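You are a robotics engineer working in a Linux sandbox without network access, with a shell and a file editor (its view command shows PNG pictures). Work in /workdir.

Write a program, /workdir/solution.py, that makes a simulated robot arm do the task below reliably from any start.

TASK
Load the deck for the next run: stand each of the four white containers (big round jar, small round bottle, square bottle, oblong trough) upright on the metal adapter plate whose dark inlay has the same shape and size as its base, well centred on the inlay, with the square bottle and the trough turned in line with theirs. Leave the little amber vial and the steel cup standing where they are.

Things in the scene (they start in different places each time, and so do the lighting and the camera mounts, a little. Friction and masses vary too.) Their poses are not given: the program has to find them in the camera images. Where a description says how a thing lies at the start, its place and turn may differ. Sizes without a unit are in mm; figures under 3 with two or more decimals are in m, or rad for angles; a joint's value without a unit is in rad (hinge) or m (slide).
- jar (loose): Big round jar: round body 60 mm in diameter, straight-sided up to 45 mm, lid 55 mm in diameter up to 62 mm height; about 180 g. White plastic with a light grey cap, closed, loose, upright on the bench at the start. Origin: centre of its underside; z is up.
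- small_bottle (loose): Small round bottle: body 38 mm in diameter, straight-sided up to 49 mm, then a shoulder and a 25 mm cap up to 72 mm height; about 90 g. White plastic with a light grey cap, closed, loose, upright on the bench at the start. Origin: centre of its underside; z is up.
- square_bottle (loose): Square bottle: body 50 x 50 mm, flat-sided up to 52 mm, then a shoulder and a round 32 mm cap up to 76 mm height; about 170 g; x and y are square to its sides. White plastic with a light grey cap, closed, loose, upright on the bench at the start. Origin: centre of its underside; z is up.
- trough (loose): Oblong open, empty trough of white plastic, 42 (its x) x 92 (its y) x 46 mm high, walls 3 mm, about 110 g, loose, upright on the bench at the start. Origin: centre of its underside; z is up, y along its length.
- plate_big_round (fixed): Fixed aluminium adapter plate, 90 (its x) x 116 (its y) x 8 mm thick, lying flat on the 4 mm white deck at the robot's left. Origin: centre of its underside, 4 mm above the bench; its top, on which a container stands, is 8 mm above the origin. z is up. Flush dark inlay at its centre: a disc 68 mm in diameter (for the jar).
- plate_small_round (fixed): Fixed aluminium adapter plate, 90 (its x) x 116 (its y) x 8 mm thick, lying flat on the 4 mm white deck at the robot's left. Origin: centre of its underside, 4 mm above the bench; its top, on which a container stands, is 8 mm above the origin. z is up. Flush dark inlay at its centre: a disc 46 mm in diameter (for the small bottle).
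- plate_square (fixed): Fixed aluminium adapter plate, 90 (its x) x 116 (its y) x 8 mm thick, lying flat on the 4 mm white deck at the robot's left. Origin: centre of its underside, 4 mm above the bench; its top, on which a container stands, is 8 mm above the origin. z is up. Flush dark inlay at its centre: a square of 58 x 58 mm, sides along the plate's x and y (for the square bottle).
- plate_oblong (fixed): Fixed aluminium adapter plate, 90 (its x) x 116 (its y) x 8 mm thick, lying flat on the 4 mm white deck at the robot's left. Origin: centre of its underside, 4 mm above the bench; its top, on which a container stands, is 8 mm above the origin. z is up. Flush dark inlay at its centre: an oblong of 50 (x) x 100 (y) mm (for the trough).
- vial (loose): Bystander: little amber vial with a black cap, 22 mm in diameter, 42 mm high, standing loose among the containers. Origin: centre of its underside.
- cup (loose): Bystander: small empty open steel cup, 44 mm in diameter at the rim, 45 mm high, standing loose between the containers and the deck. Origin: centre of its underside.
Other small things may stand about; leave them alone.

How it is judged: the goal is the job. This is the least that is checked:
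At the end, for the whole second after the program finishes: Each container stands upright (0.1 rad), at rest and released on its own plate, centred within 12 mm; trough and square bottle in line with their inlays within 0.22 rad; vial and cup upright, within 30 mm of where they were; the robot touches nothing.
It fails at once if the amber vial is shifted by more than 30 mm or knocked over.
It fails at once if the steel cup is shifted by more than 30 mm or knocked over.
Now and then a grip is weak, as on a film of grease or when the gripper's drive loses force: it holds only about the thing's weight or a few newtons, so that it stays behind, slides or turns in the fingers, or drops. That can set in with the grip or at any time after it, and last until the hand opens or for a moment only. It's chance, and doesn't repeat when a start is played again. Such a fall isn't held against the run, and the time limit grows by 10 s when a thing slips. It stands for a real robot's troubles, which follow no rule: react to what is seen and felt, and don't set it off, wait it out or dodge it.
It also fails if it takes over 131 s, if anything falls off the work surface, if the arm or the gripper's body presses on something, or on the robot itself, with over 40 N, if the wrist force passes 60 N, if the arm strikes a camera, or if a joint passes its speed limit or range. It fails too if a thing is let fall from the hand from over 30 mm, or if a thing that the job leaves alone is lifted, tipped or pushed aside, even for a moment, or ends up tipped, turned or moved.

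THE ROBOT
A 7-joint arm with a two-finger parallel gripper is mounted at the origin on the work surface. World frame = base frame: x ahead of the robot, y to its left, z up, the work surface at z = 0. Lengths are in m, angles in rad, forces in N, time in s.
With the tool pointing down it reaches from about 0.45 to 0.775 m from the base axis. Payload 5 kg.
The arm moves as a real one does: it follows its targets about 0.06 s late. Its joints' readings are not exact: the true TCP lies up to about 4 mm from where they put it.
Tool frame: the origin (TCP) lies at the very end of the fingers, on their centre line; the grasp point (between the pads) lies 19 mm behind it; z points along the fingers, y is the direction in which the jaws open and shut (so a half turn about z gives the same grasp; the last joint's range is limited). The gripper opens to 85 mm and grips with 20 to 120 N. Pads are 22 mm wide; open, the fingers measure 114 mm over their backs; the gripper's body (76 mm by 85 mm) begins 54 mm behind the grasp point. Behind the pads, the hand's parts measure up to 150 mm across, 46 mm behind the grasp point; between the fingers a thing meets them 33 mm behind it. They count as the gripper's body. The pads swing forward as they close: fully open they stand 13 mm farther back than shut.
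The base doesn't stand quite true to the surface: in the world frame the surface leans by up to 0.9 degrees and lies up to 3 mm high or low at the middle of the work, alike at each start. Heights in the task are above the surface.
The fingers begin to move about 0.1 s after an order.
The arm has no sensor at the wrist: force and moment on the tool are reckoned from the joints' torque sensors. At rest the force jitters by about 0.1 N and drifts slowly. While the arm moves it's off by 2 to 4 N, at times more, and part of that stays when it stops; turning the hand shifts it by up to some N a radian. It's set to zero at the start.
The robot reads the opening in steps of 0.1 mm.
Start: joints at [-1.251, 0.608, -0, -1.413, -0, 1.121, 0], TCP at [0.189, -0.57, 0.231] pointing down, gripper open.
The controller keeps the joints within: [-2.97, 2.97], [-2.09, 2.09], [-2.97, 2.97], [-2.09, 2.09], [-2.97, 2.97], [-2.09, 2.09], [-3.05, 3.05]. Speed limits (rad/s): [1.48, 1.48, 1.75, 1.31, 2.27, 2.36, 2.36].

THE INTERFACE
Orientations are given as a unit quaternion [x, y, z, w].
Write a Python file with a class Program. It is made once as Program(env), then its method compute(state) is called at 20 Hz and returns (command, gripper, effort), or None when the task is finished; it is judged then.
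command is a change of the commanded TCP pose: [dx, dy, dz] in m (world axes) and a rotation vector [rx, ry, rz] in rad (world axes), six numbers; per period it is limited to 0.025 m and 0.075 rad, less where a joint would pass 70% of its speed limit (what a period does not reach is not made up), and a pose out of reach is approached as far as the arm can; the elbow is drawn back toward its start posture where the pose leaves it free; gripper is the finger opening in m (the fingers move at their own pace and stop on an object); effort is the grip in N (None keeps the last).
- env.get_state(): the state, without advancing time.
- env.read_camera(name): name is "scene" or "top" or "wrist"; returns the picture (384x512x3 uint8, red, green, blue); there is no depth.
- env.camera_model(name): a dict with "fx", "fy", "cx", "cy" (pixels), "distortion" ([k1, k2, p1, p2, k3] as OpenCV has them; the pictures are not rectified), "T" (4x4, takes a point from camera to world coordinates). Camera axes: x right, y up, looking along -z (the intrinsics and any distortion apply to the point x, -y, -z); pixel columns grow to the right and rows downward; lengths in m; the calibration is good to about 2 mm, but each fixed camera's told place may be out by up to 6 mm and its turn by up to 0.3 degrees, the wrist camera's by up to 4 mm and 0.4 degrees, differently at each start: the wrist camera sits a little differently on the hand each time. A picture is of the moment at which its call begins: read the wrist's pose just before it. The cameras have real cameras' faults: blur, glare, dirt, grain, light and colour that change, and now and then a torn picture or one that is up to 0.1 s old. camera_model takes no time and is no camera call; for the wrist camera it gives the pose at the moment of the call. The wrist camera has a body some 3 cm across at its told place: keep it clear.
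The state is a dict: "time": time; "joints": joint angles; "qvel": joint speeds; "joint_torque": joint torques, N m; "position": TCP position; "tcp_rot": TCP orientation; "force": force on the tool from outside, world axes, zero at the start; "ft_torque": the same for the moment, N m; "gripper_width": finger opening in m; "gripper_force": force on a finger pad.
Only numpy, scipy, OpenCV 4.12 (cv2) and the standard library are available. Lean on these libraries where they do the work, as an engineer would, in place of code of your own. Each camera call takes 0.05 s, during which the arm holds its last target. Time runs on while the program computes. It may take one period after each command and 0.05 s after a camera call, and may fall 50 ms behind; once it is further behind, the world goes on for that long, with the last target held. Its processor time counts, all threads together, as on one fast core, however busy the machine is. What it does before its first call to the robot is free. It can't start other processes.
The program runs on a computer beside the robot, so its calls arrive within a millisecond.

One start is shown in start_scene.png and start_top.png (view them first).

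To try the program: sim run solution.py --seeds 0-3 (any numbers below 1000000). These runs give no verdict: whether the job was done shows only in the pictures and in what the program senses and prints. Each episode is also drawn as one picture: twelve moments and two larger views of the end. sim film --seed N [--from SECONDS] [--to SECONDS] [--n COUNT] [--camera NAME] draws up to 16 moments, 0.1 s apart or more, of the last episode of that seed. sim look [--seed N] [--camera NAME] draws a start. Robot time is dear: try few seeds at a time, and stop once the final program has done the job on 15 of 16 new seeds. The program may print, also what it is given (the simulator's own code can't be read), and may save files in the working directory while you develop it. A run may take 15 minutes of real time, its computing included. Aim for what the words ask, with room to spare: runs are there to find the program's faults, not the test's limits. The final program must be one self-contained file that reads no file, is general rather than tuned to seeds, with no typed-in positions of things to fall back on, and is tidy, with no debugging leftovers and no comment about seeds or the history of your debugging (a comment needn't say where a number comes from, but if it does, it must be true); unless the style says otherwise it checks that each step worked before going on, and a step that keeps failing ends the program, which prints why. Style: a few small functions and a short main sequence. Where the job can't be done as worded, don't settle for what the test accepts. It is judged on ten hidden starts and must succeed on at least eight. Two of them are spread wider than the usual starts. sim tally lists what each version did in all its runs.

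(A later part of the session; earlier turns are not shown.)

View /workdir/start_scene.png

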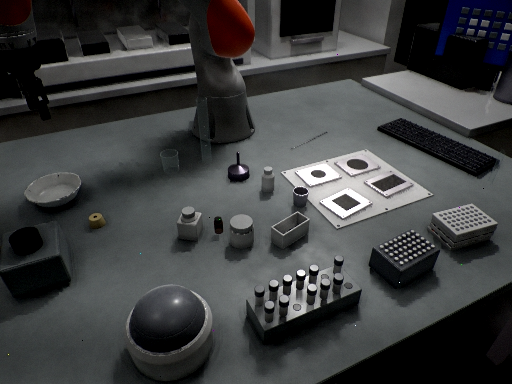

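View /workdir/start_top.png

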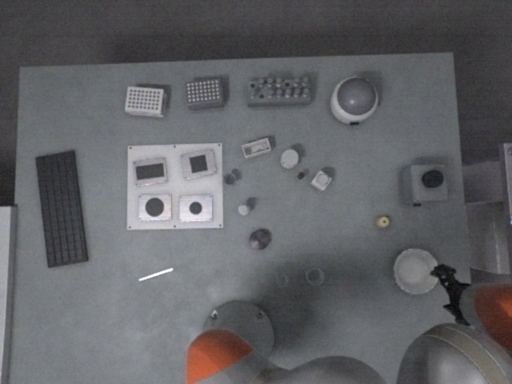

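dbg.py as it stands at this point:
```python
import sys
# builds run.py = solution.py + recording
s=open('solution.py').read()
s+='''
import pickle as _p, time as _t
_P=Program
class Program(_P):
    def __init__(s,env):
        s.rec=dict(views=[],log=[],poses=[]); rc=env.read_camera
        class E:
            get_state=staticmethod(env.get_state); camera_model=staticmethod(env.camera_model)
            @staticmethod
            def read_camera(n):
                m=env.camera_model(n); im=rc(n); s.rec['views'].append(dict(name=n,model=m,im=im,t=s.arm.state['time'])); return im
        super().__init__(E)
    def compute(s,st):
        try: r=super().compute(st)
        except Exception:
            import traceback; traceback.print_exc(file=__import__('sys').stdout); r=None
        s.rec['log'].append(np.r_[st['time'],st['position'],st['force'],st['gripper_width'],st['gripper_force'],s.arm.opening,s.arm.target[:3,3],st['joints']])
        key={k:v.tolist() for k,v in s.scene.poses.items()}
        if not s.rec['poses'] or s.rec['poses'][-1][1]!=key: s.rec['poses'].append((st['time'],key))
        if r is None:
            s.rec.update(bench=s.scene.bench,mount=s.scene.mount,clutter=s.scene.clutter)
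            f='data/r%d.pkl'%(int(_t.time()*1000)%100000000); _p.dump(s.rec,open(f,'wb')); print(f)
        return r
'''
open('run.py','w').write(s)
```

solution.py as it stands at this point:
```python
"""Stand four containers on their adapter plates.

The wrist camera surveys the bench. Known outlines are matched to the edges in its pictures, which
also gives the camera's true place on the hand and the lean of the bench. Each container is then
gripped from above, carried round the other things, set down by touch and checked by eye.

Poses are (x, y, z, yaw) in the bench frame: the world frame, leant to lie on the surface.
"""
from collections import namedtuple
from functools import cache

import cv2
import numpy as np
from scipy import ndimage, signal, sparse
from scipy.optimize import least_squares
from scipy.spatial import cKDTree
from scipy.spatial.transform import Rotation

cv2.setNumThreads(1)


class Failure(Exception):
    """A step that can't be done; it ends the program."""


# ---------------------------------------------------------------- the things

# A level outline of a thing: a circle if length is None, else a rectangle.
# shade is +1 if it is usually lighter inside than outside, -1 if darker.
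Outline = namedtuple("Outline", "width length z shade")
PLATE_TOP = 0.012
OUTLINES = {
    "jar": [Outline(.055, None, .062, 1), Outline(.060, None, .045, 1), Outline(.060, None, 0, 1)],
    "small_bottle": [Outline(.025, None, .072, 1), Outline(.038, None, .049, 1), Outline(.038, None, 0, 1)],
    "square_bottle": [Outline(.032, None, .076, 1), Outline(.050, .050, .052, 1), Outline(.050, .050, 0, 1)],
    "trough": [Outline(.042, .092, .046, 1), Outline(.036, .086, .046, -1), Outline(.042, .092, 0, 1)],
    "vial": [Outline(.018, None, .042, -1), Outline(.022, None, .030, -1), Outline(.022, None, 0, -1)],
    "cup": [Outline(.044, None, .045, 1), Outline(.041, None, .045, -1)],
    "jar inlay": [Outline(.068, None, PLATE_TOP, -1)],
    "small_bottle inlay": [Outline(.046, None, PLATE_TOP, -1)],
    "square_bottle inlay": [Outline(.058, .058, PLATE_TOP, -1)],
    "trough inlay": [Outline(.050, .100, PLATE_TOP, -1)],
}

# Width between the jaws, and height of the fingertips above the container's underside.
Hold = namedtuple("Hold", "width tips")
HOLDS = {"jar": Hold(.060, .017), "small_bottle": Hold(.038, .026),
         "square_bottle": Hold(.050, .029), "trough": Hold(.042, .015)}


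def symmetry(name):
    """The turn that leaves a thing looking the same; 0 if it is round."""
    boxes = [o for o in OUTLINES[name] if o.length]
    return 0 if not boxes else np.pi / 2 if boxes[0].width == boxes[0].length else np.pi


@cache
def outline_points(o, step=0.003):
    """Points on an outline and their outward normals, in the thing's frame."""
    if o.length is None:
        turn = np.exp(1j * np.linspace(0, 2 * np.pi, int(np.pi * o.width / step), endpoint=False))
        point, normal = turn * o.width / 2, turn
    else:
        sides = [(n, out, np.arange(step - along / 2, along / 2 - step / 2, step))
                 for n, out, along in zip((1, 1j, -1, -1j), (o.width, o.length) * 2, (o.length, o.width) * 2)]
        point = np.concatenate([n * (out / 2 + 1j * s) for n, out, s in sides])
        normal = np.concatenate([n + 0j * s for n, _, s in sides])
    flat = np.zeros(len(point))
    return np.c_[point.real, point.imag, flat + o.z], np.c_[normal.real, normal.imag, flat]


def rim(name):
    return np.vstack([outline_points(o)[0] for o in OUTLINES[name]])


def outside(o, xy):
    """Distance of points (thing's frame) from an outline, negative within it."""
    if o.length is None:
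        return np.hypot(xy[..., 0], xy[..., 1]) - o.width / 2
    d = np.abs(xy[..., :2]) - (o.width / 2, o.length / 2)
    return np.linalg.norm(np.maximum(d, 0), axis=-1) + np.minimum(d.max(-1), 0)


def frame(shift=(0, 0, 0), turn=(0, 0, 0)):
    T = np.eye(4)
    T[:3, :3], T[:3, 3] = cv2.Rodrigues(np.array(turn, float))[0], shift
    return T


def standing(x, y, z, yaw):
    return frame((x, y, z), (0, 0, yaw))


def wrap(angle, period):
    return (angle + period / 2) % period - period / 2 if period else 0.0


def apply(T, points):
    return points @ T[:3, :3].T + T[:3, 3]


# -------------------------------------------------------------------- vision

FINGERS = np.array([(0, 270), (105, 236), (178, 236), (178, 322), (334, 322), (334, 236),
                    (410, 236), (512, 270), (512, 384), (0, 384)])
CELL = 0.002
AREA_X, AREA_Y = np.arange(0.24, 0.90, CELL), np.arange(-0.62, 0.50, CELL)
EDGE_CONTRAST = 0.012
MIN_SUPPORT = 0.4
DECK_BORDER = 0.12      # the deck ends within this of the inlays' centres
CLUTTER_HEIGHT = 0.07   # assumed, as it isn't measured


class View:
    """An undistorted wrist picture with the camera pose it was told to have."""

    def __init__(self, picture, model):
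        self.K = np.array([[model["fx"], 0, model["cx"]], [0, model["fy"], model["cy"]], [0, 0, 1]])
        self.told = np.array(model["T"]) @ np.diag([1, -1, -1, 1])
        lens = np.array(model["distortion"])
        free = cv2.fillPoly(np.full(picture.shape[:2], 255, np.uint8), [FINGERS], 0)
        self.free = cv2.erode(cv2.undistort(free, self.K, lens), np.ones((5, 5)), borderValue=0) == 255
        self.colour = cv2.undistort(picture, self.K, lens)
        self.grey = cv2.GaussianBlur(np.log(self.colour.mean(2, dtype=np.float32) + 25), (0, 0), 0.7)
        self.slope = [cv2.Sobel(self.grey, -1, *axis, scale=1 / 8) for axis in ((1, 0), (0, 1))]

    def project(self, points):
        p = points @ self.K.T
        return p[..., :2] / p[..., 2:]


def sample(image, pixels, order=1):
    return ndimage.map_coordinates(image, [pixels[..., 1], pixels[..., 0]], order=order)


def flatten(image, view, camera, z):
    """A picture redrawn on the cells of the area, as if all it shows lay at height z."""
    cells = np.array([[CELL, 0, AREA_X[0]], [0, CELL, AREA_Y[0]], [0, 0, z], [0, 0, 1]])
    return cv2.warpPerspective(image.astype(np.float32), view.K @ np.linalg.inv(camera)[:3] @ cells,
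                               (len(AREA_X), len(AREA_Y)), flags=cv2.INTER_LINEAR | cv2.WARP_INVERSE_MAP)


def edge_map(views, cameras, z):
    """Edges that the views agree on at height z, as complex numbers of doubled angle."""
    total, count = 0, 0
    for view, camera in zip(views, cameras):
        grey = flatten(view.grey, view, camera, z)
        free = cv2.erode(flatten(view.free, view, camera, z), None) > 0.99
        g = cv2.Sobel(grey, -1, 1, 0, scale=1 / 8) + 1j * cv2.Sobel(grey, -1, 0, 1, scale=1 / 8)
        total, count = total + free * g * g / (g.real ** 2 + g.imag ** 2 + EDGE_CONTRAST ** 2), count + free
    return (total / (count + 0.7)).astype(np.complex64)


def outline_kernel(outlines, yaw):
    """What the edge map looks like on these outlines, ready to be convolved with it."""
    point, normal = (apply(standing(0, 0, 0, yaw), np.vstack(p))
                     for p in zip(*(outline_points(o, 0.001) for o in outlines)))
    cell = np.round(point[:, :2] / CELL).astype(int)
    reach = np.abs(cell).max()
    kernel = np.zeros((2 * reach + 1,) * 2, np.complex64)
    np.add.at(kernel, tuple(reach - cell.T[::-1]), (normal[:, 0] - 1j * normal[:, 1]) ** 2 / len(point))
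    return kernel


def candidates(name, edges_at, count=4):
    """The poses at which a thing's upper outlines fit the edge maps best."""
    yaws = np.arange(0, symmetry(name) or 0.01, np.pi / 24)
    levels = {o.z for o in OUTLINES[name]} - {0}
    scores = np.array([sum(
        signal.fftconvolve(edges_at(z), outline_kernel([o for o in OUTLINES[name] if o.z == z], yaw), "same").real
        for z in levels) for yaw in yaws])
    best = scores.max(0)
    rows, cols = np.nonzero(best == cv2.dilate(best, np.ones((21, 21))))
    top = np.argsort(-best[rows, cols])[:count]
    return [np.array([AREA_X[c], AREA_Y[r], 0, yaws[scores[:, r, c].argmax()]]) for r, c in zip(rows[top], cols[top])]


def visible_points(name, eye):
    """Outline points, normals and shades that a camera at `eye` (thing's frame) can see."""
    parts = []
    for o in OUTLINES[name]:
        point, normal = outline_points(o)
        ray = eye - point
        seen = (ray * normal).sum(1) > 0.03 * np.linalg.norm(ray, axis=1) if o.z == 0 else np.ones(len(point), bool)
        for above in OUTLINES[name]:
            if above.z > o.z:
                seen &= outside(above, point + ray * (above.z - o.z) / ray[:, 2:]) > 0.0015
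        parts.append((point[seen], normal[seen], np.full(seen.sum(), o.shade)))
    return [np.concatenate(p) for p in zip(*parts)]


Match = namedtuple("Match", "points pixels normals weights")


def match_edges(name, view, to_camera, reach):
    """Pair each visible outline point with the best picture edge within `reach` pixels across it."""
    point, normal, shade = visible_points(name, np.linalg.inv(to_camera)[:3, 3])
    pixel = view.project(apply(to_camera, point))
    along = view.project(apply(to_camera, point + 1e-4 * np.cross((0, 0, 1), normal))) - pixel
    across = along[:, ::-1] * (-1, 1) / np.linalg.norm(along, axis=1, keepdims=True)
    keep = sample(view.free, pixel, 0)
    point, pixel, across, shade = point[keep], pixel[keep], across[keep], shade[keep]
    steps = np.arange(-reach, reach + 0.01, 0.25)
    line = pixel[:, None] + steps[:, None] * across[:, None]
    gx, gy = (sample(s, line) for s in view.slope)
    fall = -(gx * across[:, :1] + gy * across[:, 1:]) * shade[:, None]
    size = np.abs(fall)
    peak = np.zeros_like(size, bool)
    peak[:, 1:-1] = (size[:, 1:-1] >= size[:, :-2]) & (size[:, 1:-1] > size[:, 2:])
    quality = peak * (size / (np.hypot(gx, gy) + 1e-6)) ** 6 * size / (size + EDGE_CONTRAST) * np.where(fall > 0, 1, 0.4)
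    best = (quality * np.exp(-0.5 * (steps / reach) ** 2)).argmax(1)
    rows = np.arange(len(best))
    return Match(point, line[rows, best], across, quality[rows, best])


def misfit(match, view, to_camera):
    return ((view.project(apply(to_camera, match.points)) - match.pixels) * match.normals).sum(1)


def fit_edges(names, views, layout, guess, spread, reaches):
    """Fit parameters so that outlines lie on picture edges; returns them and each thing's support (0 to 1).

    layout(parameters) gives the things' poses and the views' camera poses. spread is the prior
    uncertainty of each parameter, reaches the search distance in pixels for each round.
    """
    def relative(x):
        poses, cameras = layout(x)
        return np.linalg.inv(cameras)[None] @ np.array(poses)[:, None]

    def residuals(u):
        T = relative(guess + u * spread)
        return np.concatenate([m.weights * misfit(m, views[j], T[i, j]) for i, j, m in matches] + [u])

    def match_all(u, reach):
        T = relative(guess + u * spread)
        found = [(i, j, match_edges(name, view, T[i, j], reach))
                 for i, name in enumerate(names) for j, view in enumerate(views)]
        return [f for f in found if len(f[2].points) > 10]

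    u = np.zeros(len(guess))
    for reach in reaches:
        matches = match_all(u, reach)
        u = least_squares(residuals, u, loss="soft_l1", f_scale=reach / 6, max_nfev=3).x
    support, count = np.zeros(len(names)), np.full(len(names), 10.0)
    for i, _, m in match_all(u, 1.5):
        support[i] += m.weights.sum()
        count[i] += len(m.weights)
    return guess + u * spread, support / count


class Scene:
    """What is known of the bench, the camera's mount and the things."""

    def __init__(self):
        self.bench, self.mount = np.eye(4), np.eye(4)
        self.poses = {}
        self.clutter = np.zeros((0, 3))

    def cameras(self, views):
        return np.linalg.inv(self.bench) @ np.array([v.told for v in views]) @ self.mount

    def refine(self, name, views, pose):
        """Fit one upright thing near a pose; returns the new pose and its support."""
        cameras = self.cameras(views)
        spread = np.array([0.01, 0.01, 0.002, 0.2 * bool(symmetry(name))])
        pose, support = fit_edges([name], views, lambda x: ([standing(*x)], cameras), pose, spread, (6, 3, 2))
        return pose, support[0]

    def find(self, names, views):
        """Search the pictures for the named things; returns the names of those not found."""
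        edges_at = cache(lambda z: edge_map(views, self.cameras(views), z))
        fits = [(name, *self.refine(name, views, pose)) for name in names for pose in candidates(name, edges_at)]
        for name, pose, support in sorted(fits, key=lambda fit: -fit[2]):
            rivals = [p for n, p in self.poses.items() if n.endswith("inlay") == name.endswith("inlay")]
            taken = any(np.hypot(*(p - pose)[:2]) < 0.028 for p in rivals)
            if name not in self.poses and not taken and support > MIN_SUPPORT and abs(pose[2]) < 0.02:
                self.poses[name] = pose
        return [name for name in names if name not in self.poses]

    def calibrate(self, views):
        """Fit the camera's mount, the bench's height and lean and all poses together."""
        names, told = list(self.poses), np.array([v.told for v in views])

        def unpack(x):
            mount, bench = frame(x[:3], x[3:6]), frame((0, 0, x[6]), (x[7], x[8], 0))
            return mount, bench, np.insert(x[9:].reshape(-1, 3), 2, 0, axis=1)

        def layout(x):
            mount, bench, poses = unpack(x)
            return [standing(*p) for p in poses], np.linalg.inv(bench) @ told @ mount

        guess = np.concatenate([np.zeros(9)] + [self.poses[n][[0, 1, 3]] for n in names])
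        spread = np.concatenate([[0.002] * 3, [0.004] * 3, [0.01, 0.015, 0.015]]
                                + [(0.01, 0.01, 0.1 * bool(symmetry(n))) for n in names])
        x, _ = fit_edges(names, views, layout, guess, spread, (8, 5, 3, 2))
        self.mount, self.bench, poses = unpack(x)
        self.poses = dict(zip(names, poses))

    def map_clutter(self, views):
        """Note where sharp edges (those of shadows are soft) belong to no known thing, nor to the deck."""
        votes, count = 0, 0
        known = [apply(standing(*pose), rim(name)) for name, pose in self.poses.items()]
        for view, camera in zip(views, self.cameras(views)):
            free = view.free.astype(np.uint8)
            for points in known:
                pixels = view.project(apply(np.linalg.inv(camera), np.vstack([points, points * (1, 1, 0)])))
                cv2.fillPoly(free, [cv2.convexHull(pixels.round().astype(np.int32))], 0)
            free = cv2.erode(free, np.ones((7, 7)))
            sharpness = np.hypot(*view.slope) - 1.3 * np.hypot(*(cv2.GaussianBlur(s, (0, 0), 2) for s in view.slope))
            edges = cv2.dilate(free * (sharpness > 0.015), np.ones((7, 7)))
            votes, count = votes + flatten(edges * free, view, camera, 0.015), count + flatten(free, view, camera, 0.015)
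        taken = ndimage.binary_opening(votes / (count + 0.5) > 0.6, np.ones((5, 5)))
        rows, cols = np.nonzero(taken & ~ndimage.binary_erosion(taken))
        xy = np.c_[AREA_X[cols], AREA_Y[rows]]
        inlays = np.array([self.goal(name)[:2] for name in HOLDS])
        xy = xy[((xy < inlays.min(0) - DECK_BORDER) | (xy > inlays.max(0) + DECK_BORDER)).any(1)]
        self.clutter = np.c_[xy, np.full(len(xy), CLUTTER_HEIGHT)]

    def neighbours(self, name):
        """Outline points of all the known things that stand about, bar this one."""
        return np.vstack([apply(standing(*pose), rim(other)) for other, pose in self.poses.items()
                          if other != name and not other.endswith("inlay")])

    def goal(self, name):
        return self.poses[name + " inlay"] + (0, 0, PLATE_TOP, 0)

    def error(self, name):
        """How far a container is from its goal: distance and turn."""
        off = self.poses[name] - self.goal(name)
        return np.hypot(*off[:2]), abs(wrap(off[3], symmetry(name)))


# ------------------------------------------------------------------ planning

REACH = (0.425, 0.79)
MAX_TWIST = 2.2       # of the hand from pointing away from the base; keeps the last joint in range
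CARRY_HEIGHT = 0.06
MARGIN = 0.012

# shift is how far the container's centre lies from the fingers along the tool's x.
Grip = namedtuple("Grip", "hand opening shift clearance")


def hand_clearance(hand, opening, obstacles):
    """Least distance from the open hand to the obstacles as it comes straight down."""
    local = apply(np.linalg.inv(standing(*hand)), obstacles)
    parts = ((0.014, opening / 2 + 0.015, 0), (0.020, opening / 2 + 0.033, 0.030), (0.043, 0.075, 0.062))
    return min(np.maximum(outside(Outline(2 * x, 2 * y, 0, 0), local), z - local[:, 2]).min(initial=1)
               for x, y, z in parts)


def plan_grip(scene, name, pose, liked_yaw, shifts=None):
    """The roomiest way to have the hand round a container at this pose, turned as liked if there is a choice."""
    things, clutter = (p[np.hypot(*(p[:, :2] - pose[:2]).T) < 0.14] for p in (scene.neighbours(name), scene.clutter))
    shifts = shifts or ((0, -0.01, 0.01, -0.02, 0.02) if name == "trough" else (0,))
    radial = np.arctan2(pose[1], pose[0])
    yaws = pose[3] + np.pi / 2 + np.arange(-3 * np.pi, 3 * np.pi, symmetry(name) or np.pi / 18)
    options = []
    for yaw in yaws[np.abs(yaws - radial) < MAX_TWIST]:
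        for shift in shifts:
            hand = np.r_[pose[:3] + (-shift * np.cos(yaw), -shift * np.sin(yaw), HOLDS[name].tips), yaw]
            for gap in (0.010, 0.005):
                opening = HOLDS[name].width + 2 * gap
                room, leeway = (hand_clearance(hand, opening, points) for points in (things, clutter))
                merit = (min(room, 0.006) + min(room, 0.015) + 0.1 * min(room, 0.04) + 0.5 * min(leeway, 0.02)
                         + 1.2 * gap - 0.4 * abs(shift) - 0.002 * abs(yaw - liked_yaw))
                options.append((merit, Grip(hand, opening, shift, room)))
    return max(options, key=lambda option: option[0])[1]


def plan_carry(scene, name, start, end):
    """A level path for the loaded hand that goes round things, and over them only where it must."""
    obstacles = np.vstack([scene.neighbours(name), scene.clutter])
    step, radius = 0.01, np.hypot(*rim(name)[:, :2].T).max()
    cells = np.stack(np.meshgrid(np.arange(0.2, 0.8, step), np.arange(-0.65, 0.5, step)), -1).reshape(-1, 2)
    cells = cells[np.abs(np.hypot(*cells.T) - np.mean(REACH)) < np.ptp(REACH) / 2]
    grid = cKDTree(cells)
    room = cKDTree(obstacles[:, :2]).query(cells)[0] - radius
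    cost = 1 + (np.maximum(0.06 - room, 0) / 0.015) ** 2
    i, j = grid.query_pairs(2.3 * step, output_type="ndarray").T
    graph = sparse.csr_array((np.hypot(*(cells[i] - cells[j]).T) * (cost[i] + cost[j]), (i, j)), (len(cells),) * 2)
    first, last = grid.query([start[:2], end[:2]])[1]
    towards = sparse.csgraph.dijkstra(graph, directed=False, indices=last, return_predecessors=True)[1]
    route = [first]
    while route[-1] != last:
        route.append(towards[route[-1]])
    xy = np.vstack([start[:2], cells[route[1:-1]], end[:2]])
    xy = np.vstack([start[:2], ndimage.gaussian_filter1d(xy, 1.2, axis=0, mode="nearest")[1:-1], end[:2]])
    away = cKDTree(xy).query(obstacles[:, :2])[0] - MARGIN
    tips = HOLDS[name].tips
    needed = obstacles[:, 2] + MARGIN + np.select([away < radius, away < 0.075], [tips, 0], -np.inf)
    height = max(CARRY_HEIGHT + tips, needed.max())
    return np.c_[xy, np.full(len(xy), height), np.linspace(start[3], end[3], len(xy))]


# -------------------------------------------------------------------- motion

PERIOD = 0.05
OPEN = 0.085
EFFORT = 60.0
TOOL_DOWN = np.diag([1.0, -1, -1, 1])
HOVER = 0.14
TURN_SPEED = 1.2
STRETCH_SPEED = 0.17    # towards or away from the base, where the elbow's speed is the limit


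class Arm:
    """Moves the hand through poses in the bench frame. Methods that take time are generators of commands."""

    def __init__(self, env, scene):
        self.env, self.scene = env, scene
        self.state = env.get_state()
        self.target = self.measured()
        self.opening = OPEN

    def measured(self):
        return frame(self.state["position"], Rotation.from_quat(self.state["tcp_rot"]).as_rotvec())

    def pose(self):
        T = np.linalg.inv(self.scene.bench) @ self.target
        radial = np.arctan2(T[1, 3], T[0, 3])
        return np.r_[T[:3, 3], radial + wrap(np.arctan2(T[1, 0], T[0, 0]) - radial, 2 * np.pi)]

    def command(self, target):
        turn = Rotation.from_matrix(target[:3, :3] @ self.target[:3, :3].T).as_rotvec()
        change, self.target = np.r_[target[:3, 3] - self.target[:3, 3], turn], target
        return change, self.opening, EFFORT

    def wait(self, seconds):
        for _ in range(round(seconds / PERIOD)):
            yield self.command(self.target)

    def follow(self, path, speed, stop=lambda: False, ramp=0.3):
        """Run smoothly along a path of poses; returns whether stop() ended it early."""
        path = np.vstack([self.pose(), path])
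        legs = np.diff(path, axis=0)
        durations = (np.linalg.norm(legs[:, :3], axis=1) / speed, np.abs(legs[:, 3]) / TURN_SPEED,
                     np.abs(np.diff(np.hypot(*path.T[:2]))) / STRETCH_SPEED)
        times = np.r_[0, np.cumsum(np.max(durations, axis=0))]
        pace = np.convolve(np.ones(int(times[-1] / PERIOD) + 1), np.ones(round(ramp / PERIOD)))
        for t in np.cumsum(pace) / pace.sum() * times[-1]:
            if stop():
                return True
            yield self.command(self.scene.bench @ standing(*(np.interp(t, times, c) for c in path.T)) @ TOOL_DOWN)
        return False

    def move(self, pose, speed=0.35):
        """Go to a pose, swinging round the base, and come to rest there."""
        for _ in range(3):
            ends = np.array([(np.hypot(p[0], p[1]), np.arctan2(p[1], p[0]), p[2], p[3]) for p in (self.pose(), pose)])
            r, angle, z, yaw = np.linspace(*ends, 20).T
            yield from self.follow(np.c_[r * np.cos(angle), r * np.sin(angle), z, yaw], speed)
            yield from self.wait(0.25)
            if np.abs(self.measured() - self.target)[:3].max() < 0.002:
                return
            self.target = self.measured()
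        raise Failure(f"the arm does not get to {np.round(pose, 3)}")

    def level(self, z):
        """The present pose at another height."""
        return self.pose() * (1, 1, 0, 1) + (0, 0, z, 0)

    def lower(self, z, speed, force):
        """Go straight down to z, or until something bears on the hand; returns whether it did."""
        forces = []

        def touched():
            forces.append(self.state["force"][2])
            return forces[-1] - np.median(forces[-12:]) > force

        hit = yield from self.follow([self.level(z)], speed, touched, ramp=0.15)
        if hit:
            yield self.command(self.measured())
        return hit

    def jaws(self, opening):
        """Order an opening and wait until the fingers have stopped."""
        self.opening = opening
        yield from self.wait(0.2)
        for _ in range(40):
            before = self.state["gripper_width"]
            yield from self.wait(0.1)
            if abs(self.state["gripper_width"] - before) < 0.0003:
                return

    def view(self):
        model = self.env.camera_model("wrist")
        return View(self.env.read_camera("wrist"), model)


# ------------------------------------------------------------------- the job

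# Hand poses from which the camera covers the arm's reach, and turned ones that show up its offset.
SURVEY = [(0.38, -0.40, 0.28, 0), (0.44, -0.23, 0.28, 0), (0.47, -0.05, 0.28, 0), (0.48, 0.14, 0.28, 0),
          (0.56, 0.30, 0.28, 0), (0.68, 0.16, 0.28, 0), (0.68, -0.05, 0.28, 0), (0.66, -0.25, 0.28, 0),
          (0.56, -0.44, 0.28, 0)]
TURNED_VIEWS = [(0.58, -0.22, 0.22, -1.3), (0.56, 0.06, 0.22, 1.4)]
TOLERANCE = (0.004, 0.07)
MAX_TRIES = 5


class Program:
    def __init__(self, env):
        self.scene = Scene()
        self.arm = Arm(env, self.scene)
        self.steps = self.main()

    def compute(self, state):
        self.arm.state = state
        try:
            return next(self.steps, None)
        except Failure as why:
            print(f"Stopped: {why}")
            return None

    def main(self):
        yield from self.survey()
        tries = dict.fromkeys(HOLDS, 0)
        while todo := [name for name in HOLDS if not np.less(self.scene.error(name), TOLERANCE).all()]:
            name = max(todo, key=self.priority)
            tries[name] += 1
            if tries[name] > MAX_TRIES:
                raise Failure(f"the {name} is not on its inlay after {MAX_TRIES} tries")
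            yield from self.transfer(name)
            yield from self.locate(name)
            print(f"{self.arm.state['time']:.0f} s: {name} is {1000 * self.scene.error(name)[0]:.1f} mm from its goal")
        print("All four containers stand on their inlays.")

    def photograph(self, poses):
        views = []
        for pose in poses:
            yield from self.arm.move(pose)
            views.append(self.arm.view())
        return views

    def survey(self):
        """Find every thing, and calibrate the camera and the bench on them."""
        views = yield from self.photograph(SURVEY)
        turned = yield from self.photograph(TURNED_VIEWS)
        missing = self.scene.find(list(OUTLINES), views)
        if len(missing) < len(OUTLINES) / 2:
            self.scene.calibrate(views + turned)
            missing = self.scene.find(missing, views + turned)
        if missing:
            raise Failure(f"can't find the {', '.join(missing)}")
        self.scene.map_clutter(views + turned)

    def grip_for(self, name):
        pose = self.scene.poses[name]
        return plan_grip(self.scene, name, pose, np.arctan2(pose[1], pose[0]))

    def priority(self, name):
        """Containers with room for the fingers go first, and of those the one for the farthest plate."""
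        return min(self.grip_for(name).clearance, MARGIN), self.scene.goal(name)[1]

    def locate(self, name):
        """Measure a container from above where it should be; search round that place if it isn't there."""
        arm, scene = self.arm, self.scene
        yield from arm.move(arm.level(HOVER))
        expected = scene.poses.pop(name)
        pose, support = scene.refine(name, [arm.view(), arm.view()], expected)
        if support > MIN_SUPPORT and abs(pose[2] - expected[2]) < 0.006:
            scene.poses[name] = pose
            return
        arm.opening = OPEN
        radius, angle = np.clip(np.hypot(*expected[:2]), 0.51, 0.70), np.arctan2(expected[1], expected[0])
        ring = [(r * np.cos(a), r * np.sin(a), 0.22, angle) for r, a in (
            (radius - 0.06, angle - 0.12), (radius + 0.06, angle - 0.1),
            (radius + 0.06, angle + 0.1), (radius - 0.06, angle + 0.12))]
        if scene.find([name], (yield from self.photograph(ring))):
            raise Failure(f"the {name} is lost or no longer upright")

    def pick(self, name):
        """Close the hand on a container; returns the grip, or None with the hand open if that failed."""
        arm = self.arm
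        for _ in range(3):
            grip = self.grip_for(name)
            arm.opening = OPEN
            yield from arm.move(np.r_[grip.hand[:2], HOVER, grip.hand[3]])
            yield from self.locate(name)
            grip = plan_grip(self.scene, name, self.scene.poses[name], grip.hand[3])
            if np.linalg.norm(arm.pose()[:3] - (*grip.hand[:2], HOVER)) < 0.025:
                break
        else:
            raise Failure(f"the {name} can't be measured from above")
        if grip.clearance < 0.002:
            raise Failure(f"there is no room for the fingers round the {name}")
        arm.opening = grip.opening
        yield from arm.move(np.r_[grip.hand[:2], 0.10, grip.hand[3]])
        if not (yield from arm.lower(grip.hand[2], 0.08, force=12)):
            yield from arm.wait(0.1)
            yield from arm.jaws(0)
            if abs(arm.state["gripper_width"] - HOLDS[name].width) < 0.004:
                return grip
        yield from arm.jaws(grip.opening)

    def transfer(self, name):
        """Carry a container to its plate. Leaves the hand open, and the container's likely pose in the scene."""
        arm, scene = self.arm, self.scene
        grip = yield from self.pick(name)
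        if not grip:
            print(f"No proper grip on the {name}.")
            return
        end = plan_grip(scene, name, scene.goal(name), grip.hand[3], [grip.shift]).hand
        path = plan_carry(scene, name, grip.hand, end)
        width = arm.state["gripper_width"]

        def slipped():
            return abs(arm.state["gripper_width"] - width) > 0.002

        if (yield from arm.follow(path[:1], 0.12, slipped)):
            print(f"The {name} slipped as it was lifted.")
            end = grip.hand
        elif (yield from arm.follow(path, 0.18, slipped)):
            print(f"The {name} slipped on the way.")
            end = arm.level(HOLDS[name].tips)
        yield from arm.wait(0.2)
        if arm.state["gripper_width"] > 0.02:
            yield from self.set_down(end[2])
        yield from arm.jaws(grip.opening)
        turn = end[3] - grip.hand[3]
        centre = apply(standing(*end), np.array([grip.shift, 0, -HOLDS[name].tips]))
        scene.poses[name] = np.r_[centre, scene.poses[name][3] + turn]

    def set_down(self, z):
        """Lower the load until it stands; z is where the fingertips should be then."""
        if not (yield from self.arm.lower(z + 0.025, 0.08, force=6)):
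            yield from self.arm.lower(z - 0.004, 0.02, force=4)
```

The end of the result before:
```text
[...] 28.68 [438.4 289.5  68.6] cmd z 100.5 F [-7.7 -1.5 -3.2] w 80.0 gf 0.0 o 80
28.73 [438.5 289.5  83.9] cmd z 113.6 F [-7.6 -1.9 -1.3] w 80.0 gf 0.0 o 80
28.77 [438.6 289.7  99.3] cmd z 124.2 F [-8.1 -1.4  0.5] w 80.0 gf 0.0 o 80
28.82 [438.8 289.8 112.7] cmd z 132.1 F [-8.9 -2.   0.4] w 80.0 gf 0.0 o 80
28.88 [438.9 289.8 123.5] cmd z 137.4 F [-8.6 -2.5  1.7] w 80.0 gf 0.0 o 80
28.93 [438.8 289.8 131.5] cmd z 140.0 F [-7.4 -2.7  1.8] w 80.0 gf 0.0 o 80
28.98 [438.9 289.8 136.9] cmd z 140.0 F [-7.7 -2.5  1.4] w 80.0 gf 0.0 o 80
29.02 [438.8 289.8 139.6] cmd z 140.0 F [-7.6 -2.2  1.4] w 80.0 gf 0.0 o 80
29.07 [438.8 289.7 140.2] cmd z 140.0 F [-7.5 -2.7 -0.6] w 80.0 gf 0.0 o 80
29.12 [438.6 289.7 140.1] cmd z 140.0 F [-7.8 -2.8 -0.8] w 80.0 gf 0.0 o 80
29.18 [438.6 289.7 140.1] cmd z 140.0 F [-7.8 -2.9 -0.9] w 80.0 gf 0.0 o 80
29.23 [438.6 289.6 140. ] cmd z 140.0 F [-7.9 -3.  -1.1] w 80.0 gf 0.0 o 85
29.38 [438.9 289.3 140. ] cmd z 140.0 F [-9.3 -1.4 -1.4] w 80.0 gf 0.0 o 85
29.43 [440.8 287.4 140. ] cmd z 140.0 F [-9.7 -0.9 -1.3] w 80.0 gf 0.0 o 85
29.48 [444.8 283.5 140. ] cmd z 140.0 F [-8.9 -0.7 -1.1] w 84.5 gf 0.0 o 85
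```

```bash
cd /workdir; cat > ed.py <<'E'
s=open('solution.py').read()
def rep(a,b,new):
    global s
    i=s.index(a); j=s.index(b,i) if b else len(s); s=s[:i]+new+s[j:]
def sub(a,b):
    global s
    assert a in s,a
    s=s.replace(a,b)
def save(): open('solution.py','w').write(s)
E
python3 - <<'E'
from ed import *
rep("        inlays = np.array([self.goal","        self.clutter = np.c_","        xy = xy[~self.near_deck(xy)]\n")
sub('''    def neighbours(''','''    def near_deck(self, xy):
        inlays = np.array([self.goal(name)[:2] for name in HOLDS])
        return ((xy > inlays.min(0) - DECK_BORDER) & (xy < inlays.max(0) + DECK_BORDER)).all(1)

    def neighbours(''')
sub('''# -------------------------------------------------------------------- motion''','''def plan_refuge(scene, name, path, here):
    """The shortest stretch of a carry path from here to open bench, or to either of its ends."""
    room = cKDTree(np.vstack([scene.neighbours(name), scene.clutter])[:, :2]).query(path[:, :2])[0]
    safe = (room > 0.07) & ~scene.near_deck(path[:, :2])
    safe[[0, -1]] = True
    away = np.hypot(*(path - here)[:, :2].T)
    first, last = away.argmin(), np.where(safe, away, np.inf).argmin()
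    return path[np.linspace(first, last, abs(last - first) + 1).round().astype(int)]


# -------------------------------------------------------------------- motion''')
sub("            yield self.command(self.measured())\n","            yield self.command(frame((0, 0, 0.0003)) @ self.measured())\n")
rep("    def main(","    def photograph",'''    def main(self):
        yield from self.survey()
        while self.misplaced():
            name = max(self.misplaced(), key=self.priority)
            self.count_try(name)
            yield from self.transfer(name)
            yield from self.locate(name)
            print(f"{self.arm.state['time']:.0f} s: the {name} is {1000 * self.scene.error(name)[0]:.1f} mm off centre.")
            if not self.misplaced():
                yield from self.review()
        print("All four containers stand on their inlays.")

    def misplaced(self):
        return [name for name in HOLDS if not np.less(self.scene.error(name), TOLERANCE).all()]

    def on_inlay(self, name):
        return np.less(self.scene.error(name), np.multiply(TOLERANCE, 2.5)).all()

    def count_try(self, name):
        self.tries[name] += 1
        if self.tries[name] > MAX_TRIES:
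            raise Failure(f"the {name} is not centred on its inlay after {MAX_TRIES} tries")
        if self.on_inlay(name) and self.arm.state["time"] > LAST_CORRECTION:
            raise Failure(f"no time is left to centre the {name} better")

''')
sub("        self.steps = self.main()","        self.tries = dict.fromkeys(HOLDS, 0)\n        self.steps = self.main()")
sub("MAX_TRIES = 5\n","MAX_TRIES = 5\nLAST_CORRECTION = 108   # s; later than this, another try would overrun the time allowed\nTOUCH_SPEED = 0.008     # the arm is stiff, so touching down any faster is a hard knock\n")
rep("    def priority","    def locate",'''    def priority(self, name):
        """Corrections come last; before them, containers with room for the fingers, farthest plate first."""
        return not self.on_inlay(name), min(self.grip_for(name).clearance, MARGIN), self.scene.goal(name)[1]

    def hover(self, hand):
        self.arm.opening = OPEN
        yield from self.arm.move(np.r_[hand[:2], HOVER, hand[3]])

    def review(self):
        """Look over the whole deck, and closely at any container that isn't where it was left."""
        scene = self.scene
        self.arm.opening = OPEN
        middle = np.mean([scene.goal(name) for name in HOLDS], axis=0)
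        yield from self.arm.move((middle[0] - 0.04, middle[1], 0.26, 0))
        views = [self.arm.view(), self.arm.view()]
        for name in HOLDS:
            pose, support = scene.refine(name, views, scene.poses[name])
            if support < MIN_SUPPORT or np.hypot(*(pose - scene.poses[name])[:2]) > TOLERANCE[0]:
                yield from self.hover(self.grip_for(name).hand)
                yield from self.locate(name)

''')
sub('''            arm.opening = OPEN
            yield from arm.move(np.r_[grip.hand[:2], HOVER, grip.hand[3]])
''','''            yield from self.hover(grip.hand)
''')
rep('        width = arm.state["gripper_width"]\n',None,'''        width = arm.state["gripper_width"]

        def slipped():
            return abs(arm.state["gripper_width"] - width) > 0.002 or arm.state["gripper_force"] < EFFORT / 2

        if (yield from arm.follow(path[:1], 0.12, slipped)) or (yield from arm.follow(path, 0.18, slipped)):
            print(f"{arm.state['time']:.0f} s: the {name} slipped.")
            yield from arm.jaws(0)
            if arm.pose()[2] > path[0, 2] - 0.001 and arm.holding():
                yield from arm.follow(plan_refuge(scene, name, path, arm.pose()), 0.08, lambda: not arm.holding())
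            end = next((p for p in (grip.hand, end) if np.hypot(*(p - arm.pose())[:2]) < 0.002),
                       arm.level(HOLDS[name].tips))
        yield from arm.wait(0.2)
        if arm.holding():
            sag = OUTLINES[name][0].z - HOLDS[name].tips if slipped() else 0.03
            yield from self.set_down(end[2], sag)
        yield from arm.jaws(grip.opening)
        centre = apply(standing(*end), np.array([grip.shift, 0, -HOLDS[name].tips]))
        scene.poses[name] = np.r_[centre, scene.poses[name][3] + end[3] - grip.hand[3]]

    def set_down(self, z, sag):
        """Lower the load until it stands: with the fingertips at z, or up to sag higher if it has slid."""
        if self.arm.pose()[2] > z + sag:
            yield from self.arm.lower(z + sag, 0.08, force=8)
        yield from self.arm.lower(z - 0.004, TOUCH_SPEED, force=3.5)
''')
sub('''    def view(self):''','''    def holding(self):
        return self.state["gripper_width"] > 0.02

    def view(self):''')
save()
E
python3 dbg.py; sim run run.py --seeds 2-7
```

```text
seed 2: ran (78.41 s, 2.41 s of it while the program computed)
  peaks (forces smoothed over 0.04 s; joint_speed as a share of its limit): {'wrist_N': 30.76, 'joint_speed': 0.58}
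  printed:
    33 s: the jar is 0.8 mm off centre.
    48 s: the square_bottle is 1.1 mm off centre.
    62 s: the small_bottle is 0.9 mm off centre.
    75 s: the trough is 0.4 mm off centre.
    All four containers stand on their inlays.
    data/r16899957.pkl
seed 3: ran (80.1 s, 2.4 s of it while the program computed)
  peaks (forces smoothed over 0.04 s; joint_speed as a share of its limit): {'wrist_N': 26.26, 'joint_speed': 0.58}
  printed:
    32 s: the jar is 1.0 mm off centre.
    48 s: the square_bottle is 1.1 mm off centre.
    62 s: the trough is 0.1 mm off centre.
    78 s: the small_bottle is 1.0 mm off centre.
    All four containers stand on their inlays.
    data/r16911097.pkl
seed 4: ran (79.34 s, 1.89 s of it while the program computed)
  peaks (forces smoothed over 0.04 s; joint_speed as a share of its limit): {'wrist_N': 30.0, 'joint_speed': 0.58}
  printed:
    31 s: the square_bottle is 1.8 mm off centre.
    46 s: the trough is 1.7 mm off centre.
    61 s: the small_bottle is 1.5 mm off centre.
    75 s: the jar is 1.1 mm off centre.
    All four containers stand on their inlays.
    data/r16907950.pkl
seed 5: ran (80.16 s, 2.26 s of it while the program computed)
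  peaks (forces smoothed over 0.04 s; joint_speed as a share of its limit): {'wrist_N': 21.81, 'joint_speed': 0.58}
  printed:
    31 s: the jar is 0.5 mm off centre.
    48 s: the small_bottle is 1.2 mm off centre.
    61 s: the square_bottle is 0.2 mm off centre.
    77 s: the trough is 0.2 mm off centre.
    All four containers stand on their inlays.
    data/r16905530.pkl
seed 6: ran (37.69 s, 2.34 s of it while the program computed)
  peaks (forces smoothed over 0.04 s; joint_speed as a share of its limit): {'wrist_N': 9.41, 'joint_speed': 0.58}
  printed:
    Stopped: the square_bottle is lost or no longer upright
    data/r17039327.pkl
seed 7: ran (93.19 s, 1.94 s of it while the program computed)
  peaks (forces smoothed over 0.04 s; joint_speed as a share of its limit): {'wrist_N': 20.76, 'joint_speed': 0.58}
  printed:
    22 s: the small_bottle slipped.
    25 s: the small_bottle is 520.0 mm off centre.
    39 s: the small_bottle is 0.8 mm off centre.
    45 s: the trough slipped.
    48 s: the trough is 654.8 mm off centre.
    62 s: the trough is 0.2 mm off centre.
    78 s: the jar is 0.8 mm off centre.
    91 s: the square_bottle is 1.2 mm off centre.
    All four containers stand on their inlays.
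    data/r17246441.pkl
seed 2 drawn, picture: /workdir/pics/film_15_2.png
seed 3 drawn, picture: /workdir/pics/film_15_3.png
seed 4 drawn, picture: /workdir/pics/film_15_4.png
seed 5 drawn, picture: /workdir/pics/film_15_5.png
seed 6 drawn, picture: /workdir/pics/film_15_6.png
seed 7 drawn, picture: /workdir/pics/film_15_7.png
6 run
```

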